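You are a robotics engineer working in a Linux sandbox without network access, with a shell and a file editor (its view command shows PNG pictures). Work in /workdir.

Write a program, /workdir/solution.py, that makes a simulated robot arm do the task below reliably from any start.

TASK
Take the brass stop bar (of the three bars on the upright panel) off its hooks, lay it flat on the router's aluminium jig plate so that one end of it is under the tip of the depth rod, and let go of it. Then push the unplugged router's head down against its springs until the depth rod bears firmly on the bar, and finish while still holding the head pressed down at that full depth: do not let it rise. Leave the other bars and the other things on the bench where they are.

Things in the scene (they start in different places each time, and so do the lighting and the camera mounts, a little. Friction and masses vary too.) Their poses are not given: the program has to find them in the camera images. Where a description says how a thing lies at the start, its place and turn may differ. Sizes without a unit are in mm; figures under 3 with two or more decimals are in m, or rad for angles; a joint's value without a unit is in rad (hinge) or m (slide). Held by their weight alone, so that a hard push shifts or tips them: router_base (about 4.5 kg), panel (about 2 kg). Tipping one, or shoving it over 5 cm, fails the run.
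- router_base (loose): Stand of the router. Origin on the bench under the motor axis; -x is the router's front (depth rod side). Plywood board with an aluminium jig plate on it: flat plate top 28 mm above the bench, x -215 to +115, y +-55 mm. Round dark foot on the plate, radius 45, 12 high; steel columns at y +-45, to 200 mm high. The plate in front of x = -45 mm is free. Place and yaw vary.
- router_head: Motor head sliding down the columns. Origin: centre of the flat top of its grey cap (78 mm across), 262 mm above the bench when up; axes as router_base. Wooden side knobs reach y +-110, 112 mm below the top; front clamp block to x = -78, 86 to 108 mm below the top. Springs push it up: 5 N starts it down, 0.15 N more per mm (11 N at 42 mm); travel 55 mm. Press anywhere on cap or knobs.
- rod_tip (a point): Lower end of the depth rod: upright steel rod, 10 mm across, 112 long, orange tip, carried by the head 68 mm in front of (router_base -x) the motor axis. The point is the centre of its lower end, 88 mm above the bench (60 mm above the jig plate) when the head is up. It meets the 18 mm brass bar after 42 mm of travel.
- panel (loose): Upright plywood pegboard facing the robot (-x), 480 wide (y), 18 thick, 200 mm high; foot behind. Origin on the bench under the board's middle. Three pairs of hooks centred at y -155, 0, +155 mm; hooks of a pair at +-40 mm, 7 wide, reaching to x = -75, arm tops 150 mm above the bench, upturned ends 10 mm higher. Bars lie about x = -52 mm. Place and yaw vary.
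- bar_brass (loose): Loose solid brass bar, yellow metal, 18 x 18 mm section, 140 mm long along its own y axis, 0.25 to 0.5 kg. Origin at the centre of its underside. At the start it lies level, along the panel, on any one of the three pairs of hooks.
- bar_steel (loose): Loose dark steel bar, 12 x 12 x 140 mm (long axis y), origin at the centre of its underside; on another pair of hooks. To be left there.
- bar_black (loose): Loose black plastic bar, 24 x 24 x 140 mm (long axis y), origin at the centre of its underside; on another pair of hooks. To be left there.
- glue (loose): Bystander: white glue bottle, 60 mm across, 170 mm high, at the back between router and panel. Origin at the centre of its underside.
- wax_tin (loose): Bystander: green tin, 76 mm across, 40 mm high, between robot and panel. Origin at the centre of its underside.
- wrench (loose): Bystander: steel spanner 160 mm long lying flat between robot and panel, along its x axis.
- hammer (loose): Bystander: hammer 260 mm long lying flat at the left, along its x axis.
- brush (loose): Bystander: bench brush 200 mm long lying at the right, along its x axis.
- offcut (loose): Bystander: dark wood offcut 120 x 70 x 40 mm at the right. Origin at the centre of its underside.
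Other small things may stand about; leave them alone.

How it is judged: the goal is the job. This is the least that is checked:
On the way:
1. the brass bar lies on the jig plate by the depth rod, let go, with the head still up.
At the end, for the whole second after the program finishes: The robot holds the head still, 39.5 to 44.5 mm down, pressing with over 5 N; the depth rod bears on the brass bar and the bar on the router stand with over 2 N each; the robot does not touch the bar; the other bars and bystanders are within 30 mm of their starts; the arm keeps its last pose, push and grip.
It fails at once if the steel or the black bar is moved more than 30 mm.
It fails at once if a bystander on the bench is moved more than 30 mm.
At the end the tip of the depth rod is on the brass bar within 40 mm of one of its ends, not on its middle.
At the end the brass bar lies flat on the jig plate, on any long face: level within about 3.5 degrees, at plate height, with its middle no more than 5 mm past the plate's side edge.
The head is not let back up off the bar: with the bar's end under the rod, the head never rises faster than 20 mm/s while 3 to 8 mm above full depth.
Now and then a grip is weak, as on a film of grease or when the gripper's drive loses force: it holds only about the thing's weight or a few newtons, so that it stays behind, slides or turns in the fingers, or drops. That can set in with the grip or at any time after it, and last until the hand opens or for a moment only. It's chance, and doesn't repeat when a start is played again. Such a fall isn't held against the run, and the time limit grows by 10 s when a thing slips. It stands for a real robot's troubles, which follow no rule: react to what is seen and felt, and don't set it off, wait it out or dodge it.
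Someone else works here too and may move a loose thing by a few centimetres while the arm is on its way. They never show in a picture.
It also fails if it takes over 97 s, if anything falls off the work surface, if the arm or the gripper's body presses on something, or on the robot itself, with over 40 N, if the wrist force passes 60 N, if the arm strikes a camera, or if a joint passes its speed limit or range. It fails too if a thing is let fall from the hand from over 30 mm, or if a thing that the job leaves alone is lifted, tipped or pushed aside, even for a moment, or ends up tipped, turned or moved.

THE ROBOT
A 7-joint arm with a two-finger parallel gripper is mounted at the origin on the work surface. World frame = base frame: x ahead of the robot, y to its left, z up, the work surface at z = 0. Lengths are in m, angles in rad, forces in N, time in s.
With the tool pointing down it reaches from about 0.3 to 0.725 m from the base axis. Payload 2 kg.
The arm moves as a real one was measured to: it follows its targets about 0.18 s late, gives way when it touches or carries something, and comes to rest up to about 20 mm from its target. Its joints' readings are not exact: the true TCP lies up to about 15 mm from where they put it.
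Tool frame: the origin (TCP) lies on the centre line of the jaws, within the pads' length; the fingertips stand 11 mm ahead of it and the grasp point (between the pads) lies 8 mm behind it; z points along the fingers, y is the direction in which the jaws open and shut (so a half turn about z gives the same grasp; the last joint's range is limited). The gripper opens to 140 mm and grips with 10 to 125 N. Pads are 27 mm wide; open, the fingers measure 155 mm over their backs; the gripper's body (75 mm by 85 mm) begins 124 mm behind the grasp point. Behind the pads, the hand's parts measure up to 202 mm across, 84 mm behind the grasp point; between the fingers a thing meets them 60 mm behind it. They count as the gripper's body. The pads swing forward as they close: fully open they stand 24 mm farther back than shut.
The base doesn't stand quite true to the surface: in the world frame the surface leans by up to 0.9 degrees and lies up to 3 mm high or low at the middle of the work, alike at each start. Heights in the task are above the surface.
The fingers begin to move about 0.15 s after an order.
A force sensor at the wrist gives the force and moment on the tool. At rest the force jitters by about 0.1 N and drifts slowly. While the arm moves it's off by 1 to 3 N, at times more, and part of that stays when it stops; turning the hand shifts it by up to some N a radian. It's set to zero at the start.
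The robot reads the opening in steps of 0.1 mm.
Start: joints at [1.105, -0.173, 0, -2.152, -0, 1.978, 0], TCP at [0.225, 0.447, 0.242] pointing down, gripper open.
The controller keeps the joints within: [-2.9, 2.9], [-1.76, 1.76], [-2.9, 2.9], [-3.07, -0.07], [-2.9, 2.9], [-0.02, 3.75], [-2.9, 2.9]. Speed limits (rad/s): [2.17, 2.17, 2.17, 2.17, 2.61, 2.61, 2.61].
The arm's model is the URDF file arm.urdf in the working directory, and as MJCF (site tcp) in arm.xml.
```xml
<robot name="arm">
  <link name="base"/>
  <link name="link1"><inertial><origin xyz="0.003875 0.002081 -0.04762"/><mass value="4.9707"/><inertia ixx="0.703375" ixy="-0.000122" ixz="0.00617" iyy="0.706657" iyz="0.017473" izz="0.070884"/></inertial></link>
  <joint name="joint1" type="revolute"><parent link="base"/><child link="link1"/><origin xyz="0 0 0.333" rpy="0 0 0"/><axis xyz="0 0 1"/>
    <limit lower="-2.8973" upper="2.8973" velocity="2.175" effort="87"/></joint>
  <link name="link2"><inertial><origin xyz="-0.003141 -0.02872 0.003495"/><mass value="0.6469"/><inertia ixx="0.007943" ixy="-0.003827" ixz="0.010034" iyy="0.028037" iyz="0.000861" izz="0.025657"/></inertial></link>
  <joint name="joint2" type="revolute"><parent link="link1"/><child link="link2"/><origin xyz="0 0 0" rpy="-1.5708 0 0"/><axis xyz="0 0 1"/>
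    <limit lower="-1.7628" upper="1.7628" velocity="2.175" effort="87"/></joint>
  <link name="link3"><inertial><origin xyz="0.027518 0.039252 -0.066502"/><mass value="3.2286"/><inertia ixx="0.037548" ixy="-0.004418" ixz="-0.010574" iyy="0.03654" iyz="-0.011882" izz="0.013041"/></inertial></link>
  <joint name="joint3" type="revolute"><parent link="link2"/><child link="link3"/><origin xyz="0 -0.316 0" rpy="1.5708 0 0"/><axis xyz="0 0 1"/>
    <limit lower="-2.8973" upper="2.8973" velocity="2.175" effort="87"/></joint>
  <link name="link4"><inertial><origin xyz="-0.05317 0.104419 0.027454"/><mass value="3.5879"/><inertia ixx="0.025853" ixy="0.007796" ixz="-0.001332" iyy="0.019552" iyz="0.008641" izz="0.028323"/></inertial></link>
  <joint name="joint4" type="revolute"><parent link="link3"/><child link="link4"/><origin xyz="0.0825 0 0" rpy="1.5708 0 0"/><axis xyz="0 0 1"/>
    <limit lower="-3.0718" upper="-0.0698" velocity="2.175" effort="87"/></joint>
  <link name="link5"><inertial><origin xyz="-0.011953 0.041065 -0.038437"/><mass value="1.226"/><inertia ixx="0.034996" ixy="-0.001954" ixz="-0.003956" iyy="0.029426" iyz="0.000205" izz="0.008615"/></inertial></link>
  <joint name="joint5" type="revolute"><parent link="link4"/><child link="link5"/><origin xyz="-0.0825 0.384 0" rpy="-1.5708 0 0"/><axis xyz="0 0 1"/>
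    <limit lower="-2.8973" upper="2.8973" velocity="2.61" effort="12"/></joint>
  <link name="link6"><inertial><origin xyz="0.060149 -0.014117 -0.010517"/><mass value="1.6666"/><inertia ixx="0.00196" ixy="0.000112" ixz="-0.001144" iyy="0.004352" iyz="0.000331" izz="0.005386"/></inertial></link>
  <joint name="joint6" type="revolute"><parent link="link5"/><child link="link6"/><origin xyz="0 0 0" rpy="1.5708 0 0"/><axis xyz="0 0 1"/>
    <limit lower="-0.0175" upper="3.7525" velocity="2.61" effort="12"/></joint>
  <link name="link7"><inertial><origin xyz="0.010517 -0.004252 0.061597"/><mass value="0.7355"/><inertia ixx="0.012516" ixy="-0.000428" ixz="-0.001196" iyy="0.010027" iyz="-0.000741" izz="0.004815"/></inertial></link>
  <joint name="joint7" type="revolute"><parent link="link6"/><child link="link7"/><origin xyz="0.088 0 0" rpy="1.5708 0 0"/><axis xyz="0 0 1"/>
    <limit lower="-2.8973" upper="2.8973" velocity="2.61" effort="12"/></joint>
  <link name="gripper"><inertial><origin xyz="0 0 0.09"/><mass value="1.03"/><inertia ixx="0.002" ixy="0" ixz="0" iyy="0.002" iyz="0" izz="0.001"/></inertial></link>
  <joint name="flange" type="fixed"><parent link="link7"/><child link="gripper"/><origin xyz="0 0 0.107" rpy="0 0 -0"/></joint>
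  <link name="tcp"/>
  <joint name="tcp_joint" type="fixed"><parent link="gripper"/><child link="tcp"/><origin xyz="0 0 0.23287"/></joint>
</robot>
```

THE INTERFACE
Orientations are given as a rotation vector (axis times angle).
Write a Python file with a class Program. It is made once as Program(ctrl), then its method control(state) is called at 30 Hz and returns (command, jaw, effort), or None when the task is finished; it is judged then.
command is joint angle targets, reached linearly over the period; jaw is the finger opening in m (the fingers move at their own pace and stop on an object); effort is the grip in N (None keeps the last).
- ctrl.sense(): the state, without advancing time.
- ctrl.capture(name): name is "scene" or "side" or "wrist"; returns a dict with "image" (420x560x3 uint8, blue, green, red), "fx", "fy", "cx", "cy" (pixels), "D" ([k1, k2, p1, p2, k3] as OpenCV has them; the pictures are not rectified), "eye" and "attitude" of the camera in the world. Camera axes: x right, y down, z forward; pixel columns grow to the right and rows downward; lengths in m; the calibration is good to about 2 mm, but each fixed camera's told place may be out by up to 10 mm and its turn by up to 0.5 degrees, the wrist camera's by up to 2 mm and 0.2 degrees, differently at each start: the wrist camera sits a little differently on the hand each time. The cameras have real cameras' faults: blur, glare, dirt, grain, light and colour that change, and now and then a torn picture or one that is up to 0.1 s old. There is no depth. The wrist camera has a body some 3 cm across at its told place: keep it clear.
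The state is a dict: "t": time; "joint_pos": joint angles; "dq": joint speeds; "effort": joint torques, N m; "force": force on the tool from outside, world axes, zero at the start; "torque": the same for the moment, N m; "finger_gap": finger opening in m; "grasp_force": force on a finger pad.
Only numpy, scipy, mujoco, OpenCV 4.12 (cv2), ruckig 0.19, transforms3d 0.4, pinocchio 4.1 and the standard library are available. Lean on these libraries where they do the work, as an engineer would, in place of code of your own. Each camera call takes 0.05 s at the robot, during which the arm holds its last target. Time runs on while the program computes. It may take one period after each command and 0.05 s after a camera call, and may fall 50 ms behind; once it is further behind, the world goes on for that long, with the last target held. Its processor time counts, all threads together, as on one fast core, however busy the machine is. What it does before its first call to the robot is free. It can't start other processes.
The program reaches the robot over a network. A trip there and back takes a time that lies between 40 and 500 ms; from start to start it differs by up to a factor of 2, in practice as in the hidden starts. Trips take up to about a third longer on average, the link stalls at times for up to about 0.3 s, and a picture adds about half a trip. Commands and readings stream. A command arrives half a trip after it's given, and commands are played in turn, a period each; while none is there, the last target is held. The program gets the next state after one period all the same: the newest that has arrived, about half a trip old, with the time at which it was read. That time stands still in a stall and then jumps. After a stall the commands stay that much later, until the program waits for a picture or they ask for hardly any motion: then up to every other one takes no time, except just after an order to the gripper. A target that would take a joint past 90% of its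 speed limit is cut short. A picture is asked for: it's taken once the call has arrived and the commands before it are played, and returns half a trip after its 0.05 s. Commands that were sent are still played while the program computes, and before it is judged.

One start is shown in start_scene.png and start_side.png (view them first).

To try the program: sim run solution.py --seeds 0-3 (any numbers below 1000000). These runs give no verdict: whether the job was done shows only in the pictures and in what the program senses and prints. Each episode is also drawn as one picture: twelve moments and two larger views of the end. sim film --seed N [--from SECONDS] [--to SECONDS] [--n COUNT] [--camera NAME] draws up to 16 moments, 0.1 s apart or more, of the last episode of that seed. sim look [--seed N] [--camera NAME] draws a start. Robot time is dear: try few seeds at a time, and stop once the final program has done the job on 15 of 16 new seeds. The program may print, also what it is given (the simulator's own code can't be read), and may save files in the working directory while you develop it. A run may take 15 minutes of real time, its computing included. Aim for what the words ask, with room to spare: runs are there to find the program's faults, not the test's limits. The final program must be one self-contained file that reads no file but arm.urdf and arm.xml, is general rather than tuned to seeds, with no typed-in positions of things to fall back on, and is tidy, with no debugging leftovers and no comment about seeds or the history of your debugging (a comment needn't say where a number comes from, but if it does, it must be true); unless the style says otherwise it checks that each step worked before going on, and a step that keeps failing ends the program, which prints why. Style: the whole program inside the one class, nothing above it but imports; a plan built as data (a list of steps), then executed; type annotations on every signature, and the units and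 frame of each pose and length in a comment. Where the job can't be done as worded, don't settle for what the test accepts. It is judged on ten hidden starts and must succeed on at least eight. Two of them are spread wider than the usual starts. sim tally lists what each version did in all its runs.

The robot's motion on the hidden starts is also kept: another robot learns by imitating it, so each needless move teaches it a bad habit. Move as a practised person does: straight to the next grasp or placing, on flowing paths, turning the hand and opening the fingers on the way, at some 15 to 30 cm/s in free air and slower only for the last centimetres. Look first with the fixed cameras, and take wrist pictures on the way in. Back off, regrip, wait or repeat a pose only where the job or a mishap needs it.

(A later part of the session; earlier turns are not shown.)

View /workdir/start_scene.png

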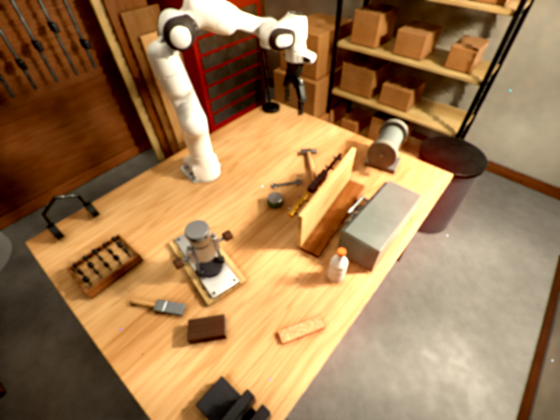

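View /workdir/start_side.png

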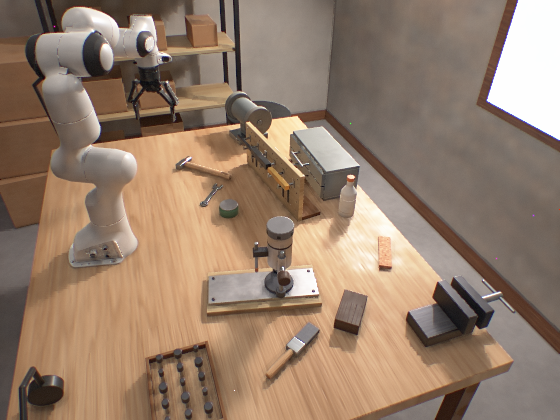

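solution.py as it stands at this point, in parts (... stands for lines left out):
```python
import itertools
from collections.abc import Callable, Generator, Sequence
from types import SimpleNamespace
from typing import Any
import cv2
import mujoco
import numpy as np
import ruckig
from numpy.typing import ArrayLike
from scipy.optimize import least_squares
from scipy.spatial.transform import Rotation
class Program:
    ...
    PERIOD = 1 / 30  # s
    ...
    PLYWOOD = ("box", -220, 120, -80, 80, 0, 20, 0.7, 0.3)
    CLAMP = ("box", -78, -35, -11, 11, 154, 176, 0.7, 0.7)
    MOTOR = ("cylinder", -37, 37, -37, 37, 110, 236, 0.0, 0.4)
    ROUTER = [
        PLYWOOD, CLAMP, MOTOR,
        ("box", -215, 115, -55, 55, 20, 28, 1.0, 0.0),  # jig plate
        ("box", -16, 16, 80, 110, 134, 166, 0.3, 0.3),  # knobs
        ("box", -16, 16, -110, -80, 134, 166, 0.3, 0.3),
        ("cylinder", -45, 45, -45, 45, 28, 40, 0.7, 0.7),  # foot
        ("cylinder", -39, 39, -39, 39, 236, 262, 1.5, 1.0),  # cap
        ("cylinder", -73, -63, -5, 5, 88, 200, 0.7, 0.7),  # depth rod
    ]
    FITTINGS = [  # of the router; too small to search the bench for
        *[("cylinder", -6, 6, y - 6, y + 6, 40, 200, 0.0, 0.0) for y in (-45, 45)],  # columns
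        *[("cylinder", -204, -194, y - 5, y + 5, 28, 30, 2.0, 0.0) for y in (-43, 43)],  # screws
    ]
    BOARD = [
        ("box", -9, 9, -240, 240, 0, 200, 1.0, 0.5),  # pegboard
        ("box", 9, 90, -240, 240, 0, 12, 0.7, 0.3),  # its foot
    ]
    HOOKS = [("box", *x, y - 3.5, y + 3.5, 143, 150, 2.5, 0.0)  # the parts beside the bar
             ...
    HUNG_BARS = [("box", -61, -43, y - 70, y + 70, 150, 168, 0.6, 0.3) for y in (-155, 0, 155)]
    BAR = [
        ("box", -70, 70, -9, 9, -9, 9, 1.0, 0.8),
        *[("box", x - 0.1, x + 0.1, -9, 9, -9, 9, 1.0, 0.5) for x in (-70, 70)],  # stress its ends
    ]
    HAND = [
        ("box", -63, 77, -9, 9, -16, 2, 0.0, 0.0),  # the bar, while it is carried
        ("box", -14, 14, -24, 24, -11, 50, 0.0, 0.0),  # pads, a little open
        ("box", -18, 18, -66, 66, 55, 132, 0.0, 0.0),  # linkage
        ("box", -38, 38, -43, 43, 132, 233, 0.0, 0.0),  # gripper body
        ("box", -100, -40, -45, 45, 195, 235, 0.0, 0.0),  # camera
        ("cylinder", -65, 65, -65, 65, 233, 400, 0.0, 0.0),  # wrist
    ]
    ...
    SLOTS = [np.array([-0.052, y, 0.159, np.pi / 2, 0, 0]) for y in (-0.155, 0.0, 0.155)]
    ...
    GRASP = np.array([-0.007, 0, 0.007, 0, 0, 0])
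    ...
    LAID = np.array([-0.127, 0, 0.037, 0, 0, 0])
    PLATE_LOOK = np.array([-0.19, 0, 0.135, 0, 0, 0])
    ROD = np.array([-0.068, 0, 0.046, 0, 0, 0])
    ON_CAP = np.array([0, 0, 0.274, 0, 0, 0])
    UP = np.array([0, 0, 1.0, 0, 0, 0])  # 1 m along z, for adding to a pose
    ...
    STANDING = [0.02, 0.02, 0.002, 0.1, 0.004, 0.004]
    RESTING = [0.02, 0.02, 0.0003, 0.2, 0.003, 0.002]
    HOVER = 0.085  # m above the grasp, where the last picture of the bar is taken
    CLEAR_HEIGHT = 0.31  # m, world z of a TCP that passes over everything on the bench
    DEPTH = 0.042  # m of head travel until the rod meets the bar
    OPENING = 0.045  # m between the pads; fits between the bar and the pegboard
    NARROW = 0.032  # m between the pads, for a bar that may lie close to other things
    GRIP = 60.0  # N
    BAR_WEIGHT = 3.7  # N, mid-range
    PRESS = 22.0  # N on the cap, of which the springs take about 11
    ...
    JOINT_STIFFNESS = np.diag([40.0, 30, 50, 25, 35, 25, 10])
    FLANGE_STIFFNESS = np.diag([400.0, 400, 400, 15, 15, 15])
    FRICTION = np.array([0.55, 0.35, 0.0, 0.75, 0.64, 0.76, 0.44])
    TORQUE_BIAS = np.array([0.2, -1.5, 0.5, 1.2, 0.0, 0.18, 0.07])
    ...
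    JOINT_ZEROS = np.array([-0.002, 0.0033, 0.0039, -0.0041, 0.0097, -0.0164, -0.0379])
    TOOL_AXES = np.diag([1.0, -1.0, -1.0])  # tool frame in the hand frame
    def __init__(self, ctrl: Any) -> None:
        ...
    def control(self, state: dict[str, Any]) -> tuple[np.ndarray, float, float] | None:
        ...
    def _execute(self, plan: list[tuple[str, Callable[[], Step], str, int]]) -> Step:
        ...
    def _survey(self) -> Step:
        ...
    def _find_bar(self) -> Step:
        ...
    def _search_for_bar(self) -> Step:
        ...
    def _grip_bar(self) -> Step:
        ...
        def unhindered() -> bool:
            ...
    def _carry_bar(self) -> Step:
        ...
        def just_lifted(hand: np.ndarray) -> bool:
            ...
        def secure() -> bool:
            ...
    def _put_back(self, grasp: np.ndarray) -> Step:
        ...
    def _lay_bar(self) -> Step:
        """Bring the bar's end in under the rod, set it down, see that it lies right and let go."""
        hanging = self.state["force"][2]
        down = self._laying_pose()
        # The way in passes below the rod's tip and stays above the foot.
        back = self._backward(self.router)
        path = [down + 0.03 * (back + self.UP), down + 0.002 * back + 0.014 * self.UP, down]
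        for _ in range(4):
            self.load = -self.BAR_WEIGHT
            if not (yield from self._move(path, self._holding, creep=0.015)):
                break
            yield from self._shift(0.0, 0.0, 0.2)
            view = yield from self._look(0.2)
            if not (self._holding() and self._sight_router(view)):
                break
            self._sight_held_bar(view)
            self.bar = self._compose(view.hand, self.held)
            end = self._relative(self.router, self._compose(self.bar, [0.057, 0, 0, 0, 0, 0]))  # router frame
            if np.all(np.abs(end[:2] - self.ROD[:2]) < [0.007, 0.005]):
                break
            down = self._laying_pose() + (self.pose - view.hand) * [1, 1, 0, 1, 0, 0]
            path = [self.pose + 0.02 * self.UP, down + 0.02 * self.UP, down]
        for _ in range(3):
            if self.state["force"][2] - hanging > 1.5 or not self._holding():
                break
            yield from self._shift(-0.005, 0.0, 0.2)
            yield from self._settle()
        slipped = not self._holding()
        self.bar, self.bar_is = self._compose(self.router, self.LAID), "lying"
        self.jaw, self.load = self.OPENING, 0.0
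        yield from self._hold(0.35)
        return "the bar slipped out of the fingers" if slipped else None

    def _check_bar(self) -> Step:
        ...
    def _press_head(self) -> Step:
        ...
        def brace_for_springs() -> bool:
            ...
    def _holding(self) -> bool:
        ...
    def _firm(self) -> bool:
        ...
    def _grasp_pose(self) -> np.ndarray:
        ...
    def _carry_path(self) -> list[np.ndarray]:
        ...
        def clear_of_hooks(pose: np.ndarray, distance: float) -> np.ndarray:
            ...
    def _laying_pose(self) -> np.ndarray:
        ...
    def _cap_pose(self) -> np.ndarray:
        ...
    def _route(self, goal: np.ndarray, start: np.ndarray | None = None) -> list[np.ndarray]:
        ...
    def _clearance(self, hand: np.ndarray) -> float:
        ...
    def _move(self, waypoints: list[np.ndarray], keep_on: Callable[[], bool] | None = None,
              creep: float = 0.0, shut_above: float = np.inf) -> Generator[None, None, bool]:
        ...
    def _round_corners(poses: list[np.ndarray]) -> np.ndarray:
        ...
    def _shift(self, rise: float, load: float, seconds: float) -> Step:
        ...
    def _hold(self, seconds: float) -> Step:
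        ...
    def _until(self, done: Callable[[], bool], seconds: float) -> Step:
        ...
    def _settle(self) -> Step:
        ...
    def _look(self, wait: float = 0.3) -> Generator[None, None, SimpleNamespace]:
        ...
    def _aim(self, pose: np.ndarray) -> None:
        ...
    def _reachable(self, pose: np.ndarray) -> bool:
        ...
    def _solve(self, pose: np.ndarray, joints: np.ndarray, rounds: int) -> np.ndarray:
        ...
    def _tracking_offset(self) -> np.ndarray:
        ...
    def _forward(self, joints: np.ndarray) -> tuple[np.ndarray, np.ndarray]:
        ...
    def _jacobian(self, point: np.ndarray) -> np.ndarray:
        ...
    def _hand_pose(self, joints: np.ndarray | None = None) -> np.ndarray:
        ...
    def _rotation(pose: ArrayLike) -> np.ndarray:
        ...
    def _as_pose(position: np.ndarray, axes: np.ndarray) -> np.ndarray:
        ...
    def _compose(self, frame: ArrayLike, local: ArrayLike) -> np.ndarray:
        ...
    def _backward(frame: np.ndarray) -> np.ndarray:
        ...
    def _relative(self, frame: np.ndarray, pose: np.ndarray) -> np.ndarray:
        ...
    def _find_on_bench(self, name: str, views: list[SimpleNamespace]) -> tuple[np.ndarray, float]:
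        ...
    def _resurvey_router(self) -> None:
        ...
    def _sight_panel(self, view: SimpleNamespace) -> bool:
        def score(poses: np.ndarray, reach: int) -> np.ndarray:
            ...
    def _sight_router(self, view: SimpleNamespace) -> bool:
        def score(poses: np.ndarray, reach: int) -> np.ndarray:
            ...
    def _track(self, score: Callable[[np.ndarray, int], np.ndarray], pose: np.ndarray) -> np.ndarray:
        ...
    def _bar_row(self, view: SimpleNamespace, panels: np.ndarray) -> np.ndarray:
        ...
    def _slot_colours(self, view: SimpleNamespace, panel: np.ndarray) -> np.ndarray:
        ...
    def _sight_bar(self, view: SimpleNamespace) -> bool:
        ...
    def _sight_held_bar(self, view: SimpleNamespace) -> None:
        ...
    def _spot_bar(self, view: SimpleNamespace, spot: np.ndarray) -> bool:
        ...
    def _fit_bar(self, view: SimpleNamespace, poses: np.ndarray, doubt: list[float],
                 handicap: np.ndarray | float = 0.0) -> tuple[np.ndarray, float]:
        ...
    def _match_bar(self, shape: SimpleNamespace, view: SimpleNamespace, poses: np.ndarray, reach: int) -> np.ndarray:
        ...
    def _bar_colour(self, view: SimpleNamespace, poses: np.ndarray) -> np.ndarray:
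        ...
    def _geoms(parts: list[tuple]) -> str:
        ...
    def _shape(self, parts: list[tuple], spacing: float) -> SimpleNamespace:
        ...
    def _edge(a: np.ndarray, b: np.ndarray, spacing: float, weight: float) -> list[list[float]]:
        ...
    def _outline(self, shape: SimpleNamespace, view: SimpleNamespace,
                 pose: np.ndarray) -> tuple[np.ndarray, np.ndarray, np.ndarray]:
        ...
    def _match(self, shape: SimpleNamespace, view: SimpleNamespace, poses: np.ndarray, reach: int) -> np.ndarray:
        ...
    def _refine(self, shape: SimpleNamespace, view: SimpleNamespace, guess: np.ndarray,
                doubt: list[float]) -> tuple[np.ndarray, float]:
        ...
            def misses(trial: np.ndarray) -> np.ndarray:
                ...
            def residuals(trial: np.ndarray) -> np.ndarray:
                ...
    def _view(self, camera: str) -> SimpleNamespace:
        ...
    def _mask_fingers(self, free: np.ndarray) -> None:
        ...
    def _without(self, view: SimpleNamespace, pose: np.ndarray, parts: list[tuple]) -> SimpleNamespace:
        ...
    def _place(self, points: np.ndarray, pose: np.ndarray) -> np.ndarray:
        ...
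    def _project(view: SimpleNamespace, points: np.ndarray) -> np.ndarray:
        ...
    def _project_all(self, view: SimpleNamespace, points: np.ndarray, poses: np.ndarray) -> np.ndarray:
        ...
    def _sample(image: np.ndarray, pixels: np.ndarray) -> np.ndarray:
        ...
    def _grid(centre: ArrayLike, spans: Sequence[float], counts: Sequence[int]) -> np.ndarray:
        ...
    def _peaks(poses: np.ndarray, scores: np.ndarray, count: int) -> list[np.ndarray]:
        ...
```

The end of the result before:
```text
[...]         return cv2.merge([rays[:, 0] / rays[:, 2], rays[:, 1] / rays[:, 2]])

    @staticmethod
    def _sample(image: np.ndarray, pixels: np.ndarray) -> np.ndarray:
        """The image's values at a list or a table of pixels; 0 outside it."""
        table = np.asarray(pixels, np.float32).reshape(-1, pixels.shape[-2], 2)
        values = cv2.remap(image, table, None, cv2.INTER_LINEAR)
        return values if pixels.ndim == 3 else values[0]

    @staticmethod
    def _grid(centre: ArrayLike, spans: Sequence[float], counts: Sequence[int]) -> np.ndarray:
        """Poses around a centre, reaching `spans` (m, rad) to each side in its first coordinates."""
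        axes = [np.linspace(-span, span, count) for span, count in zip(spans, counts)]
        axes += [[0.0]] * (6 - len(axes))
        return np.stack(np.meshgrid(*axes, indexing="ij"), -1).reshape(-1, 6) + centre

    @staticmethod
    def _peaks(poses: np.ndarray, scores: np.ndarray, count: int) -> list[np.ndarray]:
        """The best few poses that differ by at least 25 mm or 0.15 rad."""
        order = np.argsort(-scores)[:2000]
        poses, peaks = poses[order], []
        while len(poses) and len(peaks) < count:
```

```bash
cd /workdir && python - <<'E'
s=open('solution.py').read()
a='''        # The way in passes below the rod's tip and stays above the foot.
        back = self._backward(self.router)
'''
b='''        back = self._backward(self.router)
        # The way in passes below the rod's tip and stays above the foot.
'''
assert a in s
s=s.replace(a,b)
open('solution.py','w').write(s)
E
sed -n 742,765p solution.py; tail -5 solution.py; ls inject.txt; python -m pyflakes solution.py 2>&1 | head; export OMP_NUM_THREADS=1; sim run solution.py --seeds 100-103
```

```text
            places[:, :3] = self._place(places[:, :3], centre)
            places = places[self._sample(view.free, self._project(view, places[:, :3])) > 0.5]
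            if len(places) == 0:
                continue
            layers = [places + [0, 0, 0, centre[3] + turn, 0, 0] for turn in turns]
            scores = np.concatenate([self._match_bar(self.shapes["bar sketch"], view, layer, 2) for layer in layers])
            for pose in self._peaks(np.vstack(layers), scores, 3):
                poses = self._grid(pose, [0.006, 0.006, 0, 0.05], [7, 7, 1, 5])
                pose, quality = self._fit_bar(view, poses, self.RESTING)
                rank = quality + self._match_bar(self.shapes["bar"], view, pose[None], 1)[0]
                if quality > 0.5:
                    results.append((rank, pose, bar_is))
        if not results:
            return False
        _, self.bar, self.bar_is = max(results, key=lambda result: result[0])
        if self.bar_is == "hung":
            along = self._relative(self.panel, self.bar)[1]
            self.brassiness = np.array([float(abs(slot[1] - along) < 0.078) for slot in self.SLOTS])
        return True

    def _fit_bar(self, view: SimpleNamespace, poses: np.ndarray, doubt: list[float],
                 handicap: np.ndarray | float = 0.0) -> tuple[np.ndarray, float]:
        """Refine the best of the poses; the quality (0 to 1) needs both edges and colour to agree."""
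        scores = np.zeros(len(poses))
        poses, peaks = poses[order], []
        while len(poses) and len(peaks) < count:
            peaks.append(poses[0])
            poses = poses[(np.abs(poses - poses[0])[:, :4] > [0.025, 0.025, 1, 0.15]).any(1)]
        return peaks
seed 100: ran (19.17 s, 1.21 s of it while the program computed)
  peaks (forces smoothed over 0.04 s; joint_speed as a share of its limit): {'wrist_N': 21.78, 'joint_speed': 0.52}
  printed:
    Done: holding the head 41 mm down with 22 N.
seed 101: ran (19.65 s, 1.2 s of it while the program computed)
  peaks (forces smoothed over 0.04 s; joint_speed as a share of its limit): {'wrist_N': 21.11, 'joint_speed': 0.47}
  printed:
    Done: holding the head 42 mm down with 21 N.
seed 102: ran (20.58 s, 1.31 s of it while the program computed)
  peaks (forces smoothed over 0.04 s; joint_speed as a share of its limit): {'wrist_N': 23.23, 'joint_speed': 0.52}; upsets: ['router_base was moved 26 mm at 10.2 s']
  printed:
    Done: holding the head 39 mm down with 23 N.
seed 103: ran (22.37 s, 1.35 s of it while the program computed)
  peaks (forces smoothed over 0.04 s; joint_speed as a share of its limit): {'wrist_N': 26.46, 'joint_speed': 0.43}; upsets: ['router_base was moved 18 mm at 11.1 s']
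  printed:
    Done: holding the head 42 mm down with 26 N.
seed 100 drawn, picture: /workdir/pics/film_60_100.png
seed 101 drawn, picture: /workdir/pics/film_60_101.png
seed 102 drawn, picture: /workdir/pics/film_60_102.png
seed 103 drawn, picture: /workdir/pics/film_60_103.png
4 run
ls: cannot access 'inject.txt': No such file or directory
```

View /workdir/pics/film_60_102.png

View /workdir/pics/film_60_103.png

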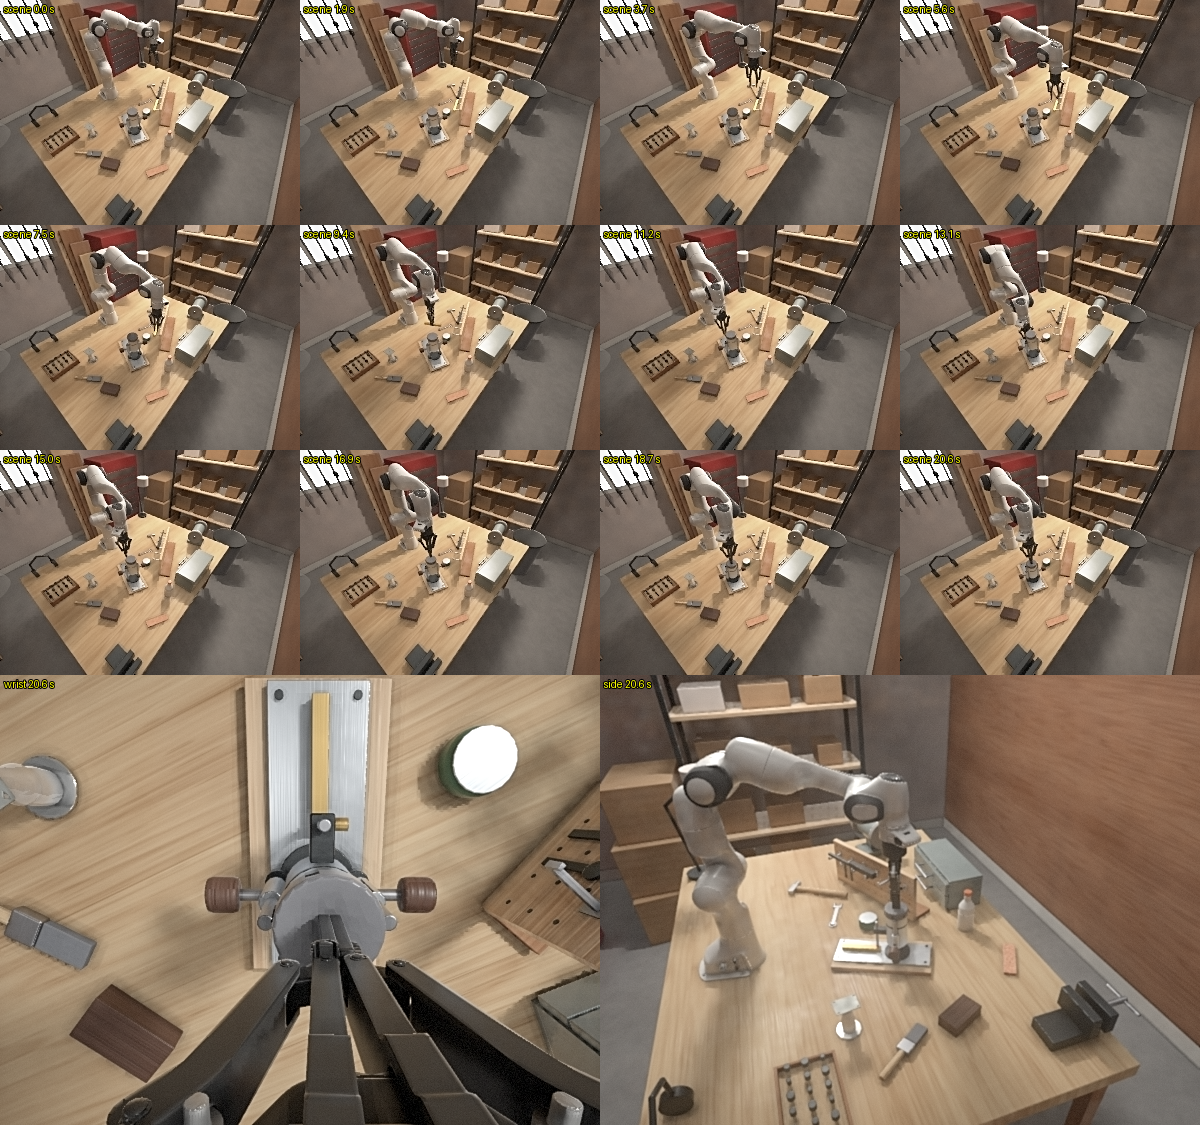

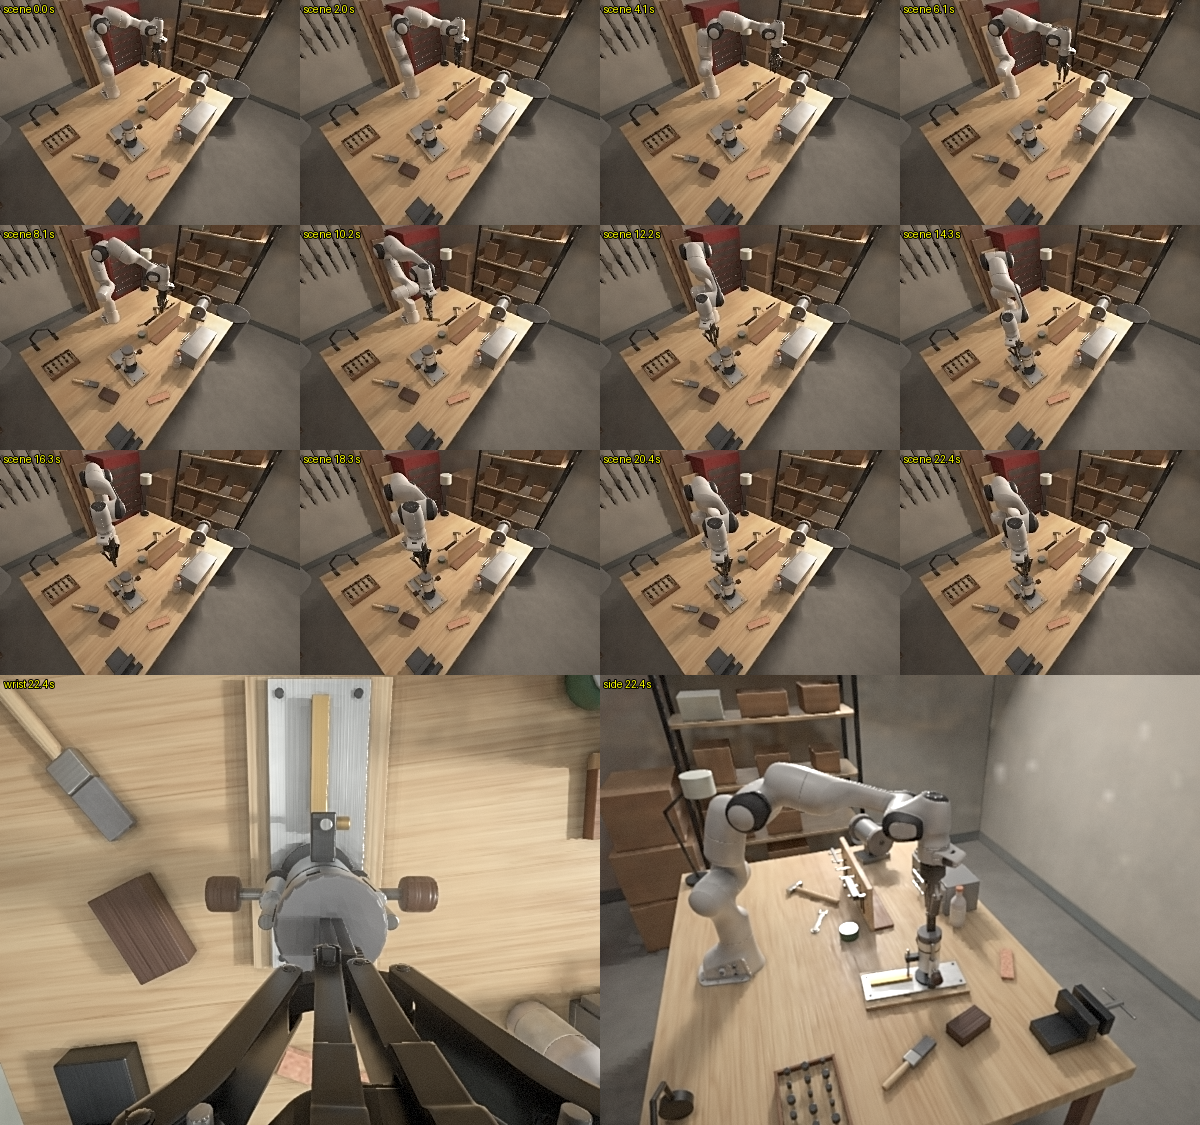

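```bash
cd /workdir && export OMP_NUM_THREADS=1; sim run solution.py --seeds 104-109
```

```text
seed 104: ran (25.79 s, 1.42 s of it while the program computed)
  peaks (forces smoothed over 0.04 s; joint_speed as a share of its limit): {'wrist_N': 22.16, 'joint_speed': 0.44}
  printed:
    8.1 s, carry the bar: the grip went weak as the bar was lifted
    Done: holding the head 41 mm down with 22 N.
seed 105: ran (22.53 s, 1.38 s of it while the program computed)
  peaks (forces smoothed over 0.04 s; joint_speed as a share of its limit): {'wrist_N': 21.81, 'joint_speed': 0.39}; upsets: ['router_base was moved 29 mm at 11.4 s']
  printed:
    Done: holding the head 42 mm down with 21 N.
seed 106: ran (20.76 s, 1.28 s of it while the program computed)
  peaks (forces smoothed over 0.04 s; joint_speed as a share of its limit): {'wrist_N': 21.47, 'joint_speed': 0.48}
  printed:
    Done: holding the head 42 mm down with 21 N.
seed 107: ran (19.3 s, 1.27 s of it while the program computed)
  peaks (forces smoothed over 0.04 s; joint_speed as a share of its limit): {'wrist_N': 22.86, 'joint_speed': 0.5}
  printed:
    Done: holding the head 41 mm down with 23 N.
seed 108: ran (19.57 s, 1.27 s of it while the program computed)
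  peaks (forces smoothed over 0.04 s; joint_speed as a share of its limit): {'wrist_N': 21.77, 'joint_speed': 0.44}; upsets: ['router_base was moved 27 mm at 9.1 s']
  printed:
    Done: holding the head 43 mm down with 21 N.
seed 109: ran (18.62 s, 1.16 s of it while the program computed)
  peaks (forces smoothed over 0.04 s; joint_speed as a share of its limit): {'wrist_N': 22.1, 'joint_speed': 0.4}
  printed:
    Done: holding the head 42 mm down with 22 N.
seed 104 drawn, picture: /workdir/pics/film_66_104.png
seed 105 drawn, picture: /workdir/pics/film_66_105.png
seed 106 drawn, picture: /workdir/pics/film_66_106.png
seed 107 drawn, picture: /workdir/pics/film_66_107.png
seed 108 drawn, picture: /workdir/pics/film_66_108.png
seed 109 drawn, picture: /workdir/pics/film_66_109.png
6 run
```

```bash
cd /workdir && export OMP_NUM_THREADS=1; sim run solution.py --seeds 110-115
```

View /workdir/pics/film_66_104.png

```text
seed 110: ran (19.2 s, 1.23 s of it while the program computed)
  peaks (forces smoothed over 0.04 s; joint_speed as a share of its limit): {'wrist_N': 21.25, 'joint_speed': 0.51}
  printed:
    Done: holding the head 44 mm down with 21 N.
seed 111: ran (19.68 s, 1.16 s of it while the program computed)
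  peaks (forces smoothed over 0.04 s; joint_speed as a share of its limit): {'wrist_N': 21.38, 'joint_speed': 0.36}
  printed:
    Done: holding the head 42 mm down with 21 N.
seed 112: ran (18.86 s, 1.21 s of it while the program computed)
  peaks (forces smoothed over 0.04 s; joint_speed as a share of its limit): {'wrist_N': 22.15, 'joint_speed': 0.47}
  printed:
    Done: holding the head 42 mm down with 21 N.
seed 113: ran (21.07 s, 1.27 s of it while the program computed)
  peaks (forces smoothed over 0.04 s; joint_speed as a share of its limit): {'wrist_N': 21.3, 'joint_speed': 0.39}
  printed:
    Done: holding the head 42 mm down with 21 N.
seed 114: ran (18.97 s, 1.13 s of it while the program computed)
  peaks (forces smoothed over 0.04 s; joint_speed as a share of its limit): {'wrist_N': 22.29, 'joint_speed': 0.46}
  printed:
    Done: holding the head 42 mm down with 22 N.
seed 115: ran (20.94 s, 1.27 s of it while the program computed)
  peaks (forces smoothed over 0.04 s; joint_speed as a share of its limit): {'wrist_N': 22.2, 'joint_speed': 0.49}
  printed:
    Done: holding the head 41 mm down with 22 N.
seed 110 drawn, picture: /workdir/pics/film_72_110.png
seed 111 drawn, picture: /workdir/pics/film_72_111.png
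seed 112 drawn, picture: /workdir/pics/film_72_112.png
seed 113 drawn, picture: /workdir/pics/film_72_113.png
seed 114 drawn, picture: /workdir/pics/film_72_114.png
seed 115 drawn, picture: /workdir/pics/film_72_115.png
6 run
```

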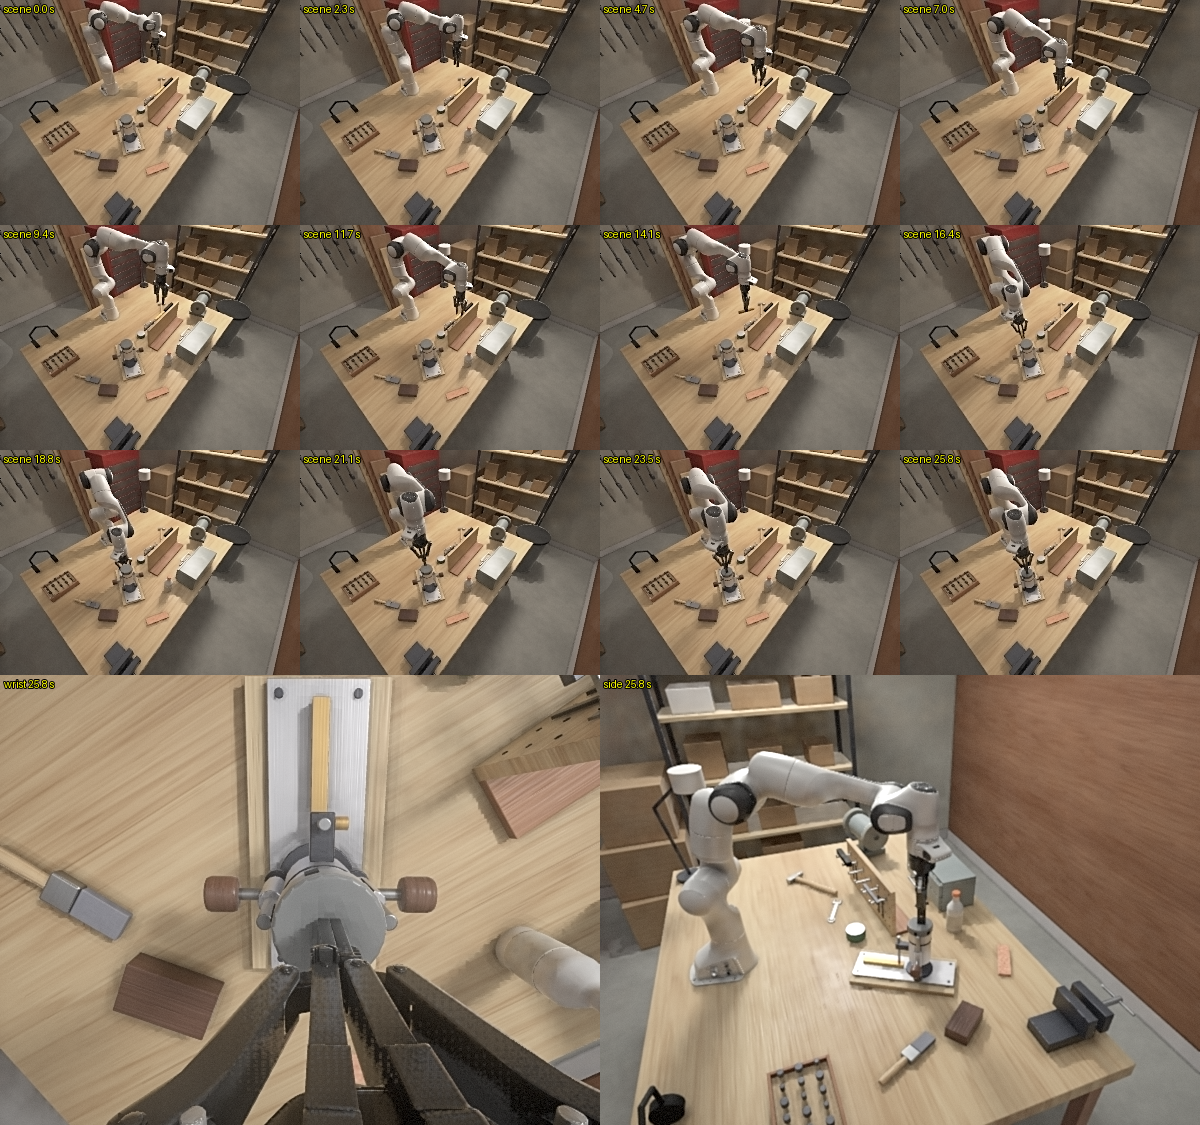

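```bash
cd /workdir && python - <<'E'
import cv2,glob,numpy as np
t=[]
for s in range(100,116):
    im=cv2.imread(sorted(glob.glob(f'pics/film_*_{s}.png'))[-1])
    a=im[675:975,220:420]; b=cv2.resize(im[760:1060,780:1020],(240,300))
    c=np.hstack([a,b]); cv2.putText(c,str(s),(3,20),0,0.7,(0,0,255),2); t.append(c)
cv2.imwrite('t.png',np.vstack([np.hstack(t[i:i+4]) for i in range(0,16,4)]))
E
sim tally | tail -25
```

View /workdir/t.png

```text
version 1, grab.py: 2 runs, on seeds 0-1; peak wrist force 0 N, highest fall 0 mm, largest shift of a thing to be left alone 0 mm
version 2, grab.py: 12 runs, on seeds 2-13; peak wrist force 0 N, highest fall 0 mm, largest shift of a thing to be left alone 0 mm
version 3, ex.py: 3 runs, on seeds 0-2; peak wrist force 23 N, highest fall 0 mm, largest shift of a thing to be left alone 0 mm
version 4, dev.py: 4 runs, on seeds 0-3; peak wrist force 2 N, highest fall 0 mm, largest shift of a thing to be left alone 0 mm
version 5, dev.py: 4 runs, on seeds 0-3; peak wrist force 26 N, highest fall 6 mm, largest shift of a thing to be left alone 0 mm
version 6, dev.py: 6 runs, on seeds 4-9; peak wrist force 26 N, highest fall 0 mm, largest shift of a thing to be left alone 0 mm
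version 7, dev.py: 4 runs, on seeds 10-13; peak wrist force 24 N, highest fall 162 mm, largest shift of a thing to be left alone 42 mm
version 8, dev.py: 4 runs, on seeds 10-13; peak wrist force 22 N, highest fall 180 mm, largest shift of a thing to be left alone 214 mm
version 9, dev.py: 8 runs, on seeds 14-21; peak wrist force 22 N, highest fall 0 mm, largest shift of a thing to be left alone 0 mm
version 10, dev.py: 6 runs, on seeds 4-9; peak wrist force 24 N, highest fall 180 mm, largest shift of a thing to be left alone 2 mm
version 11, dev.py: 3 runs, on seeds 5,11,13; peak wrist force 23 N, highest fall 123 mm, largest shift of a thing to be left alone 6 mm
version 12, solution.py as it stands: 16 runs, on seeds 100-115; peak wrist force 26 N, highest fall 0 mm, largest shift of a thing to be left alone 1 mm
```

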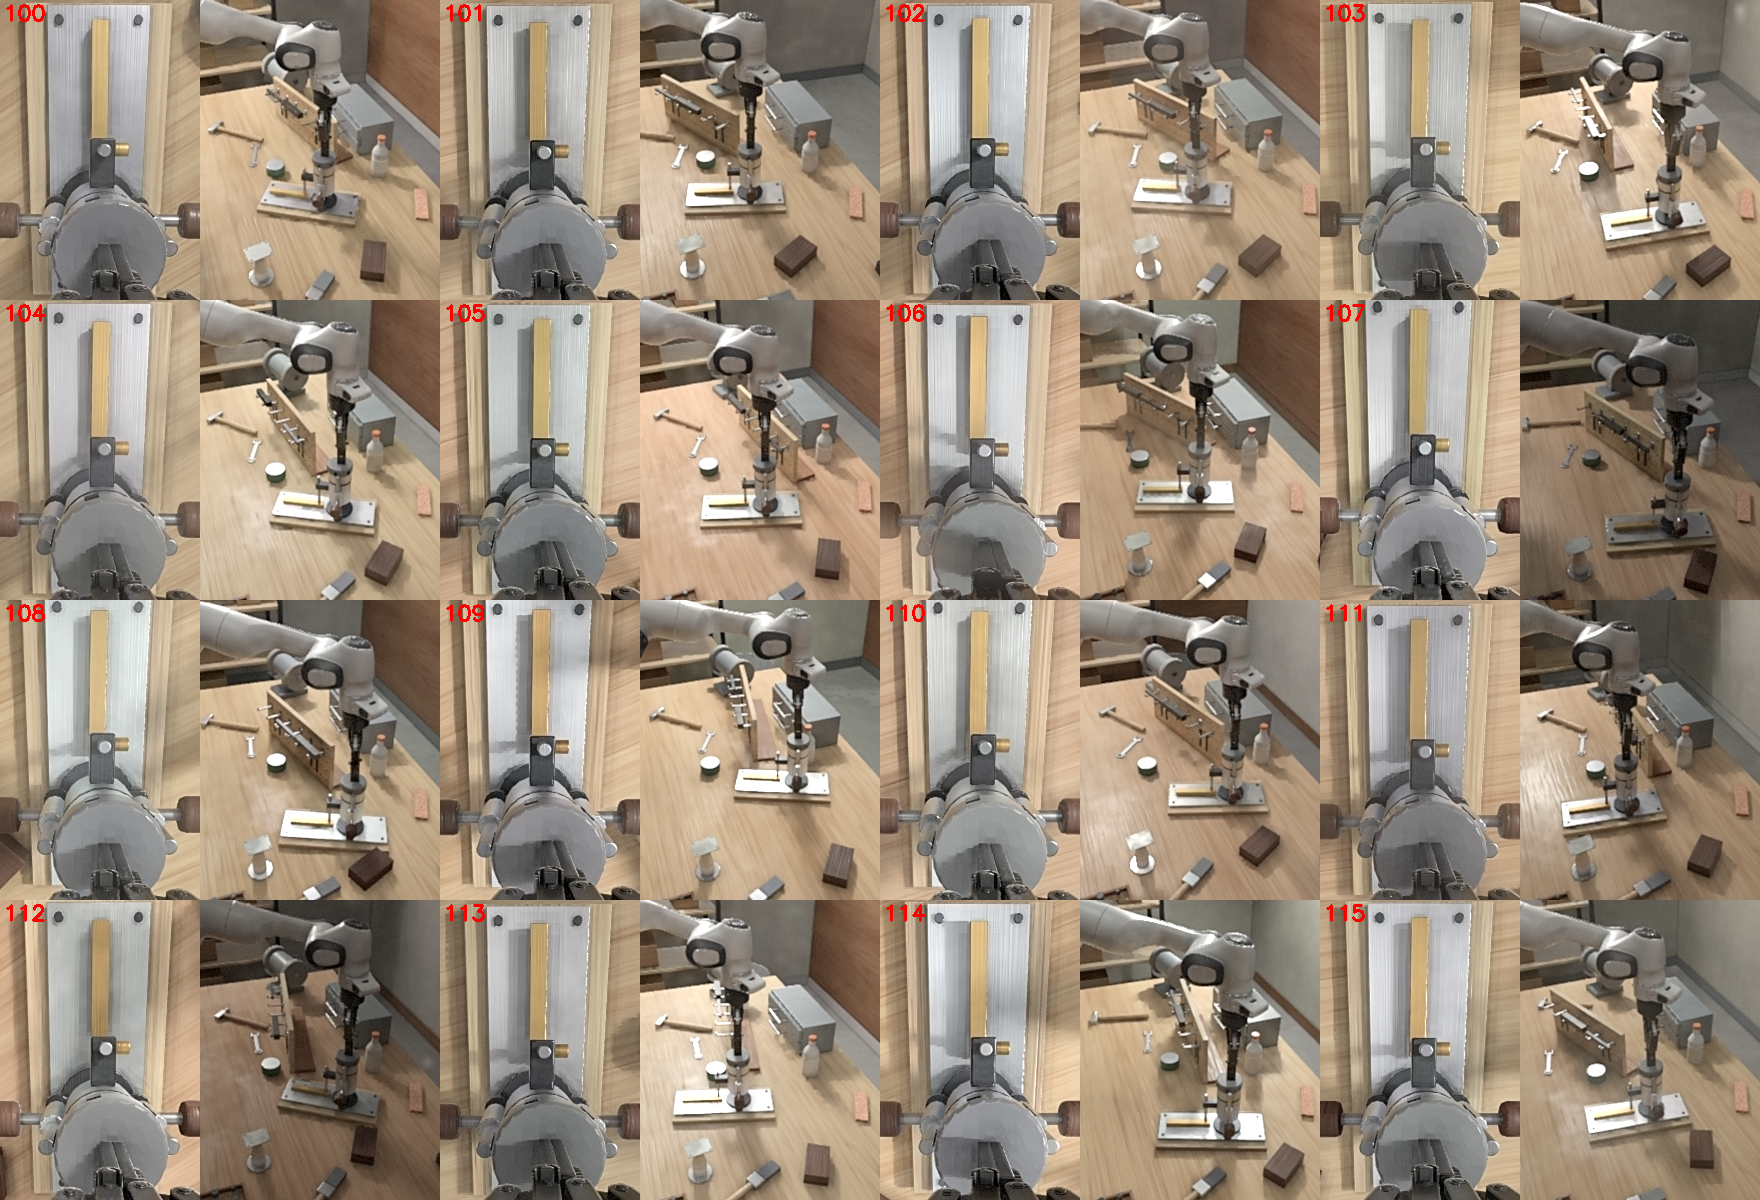

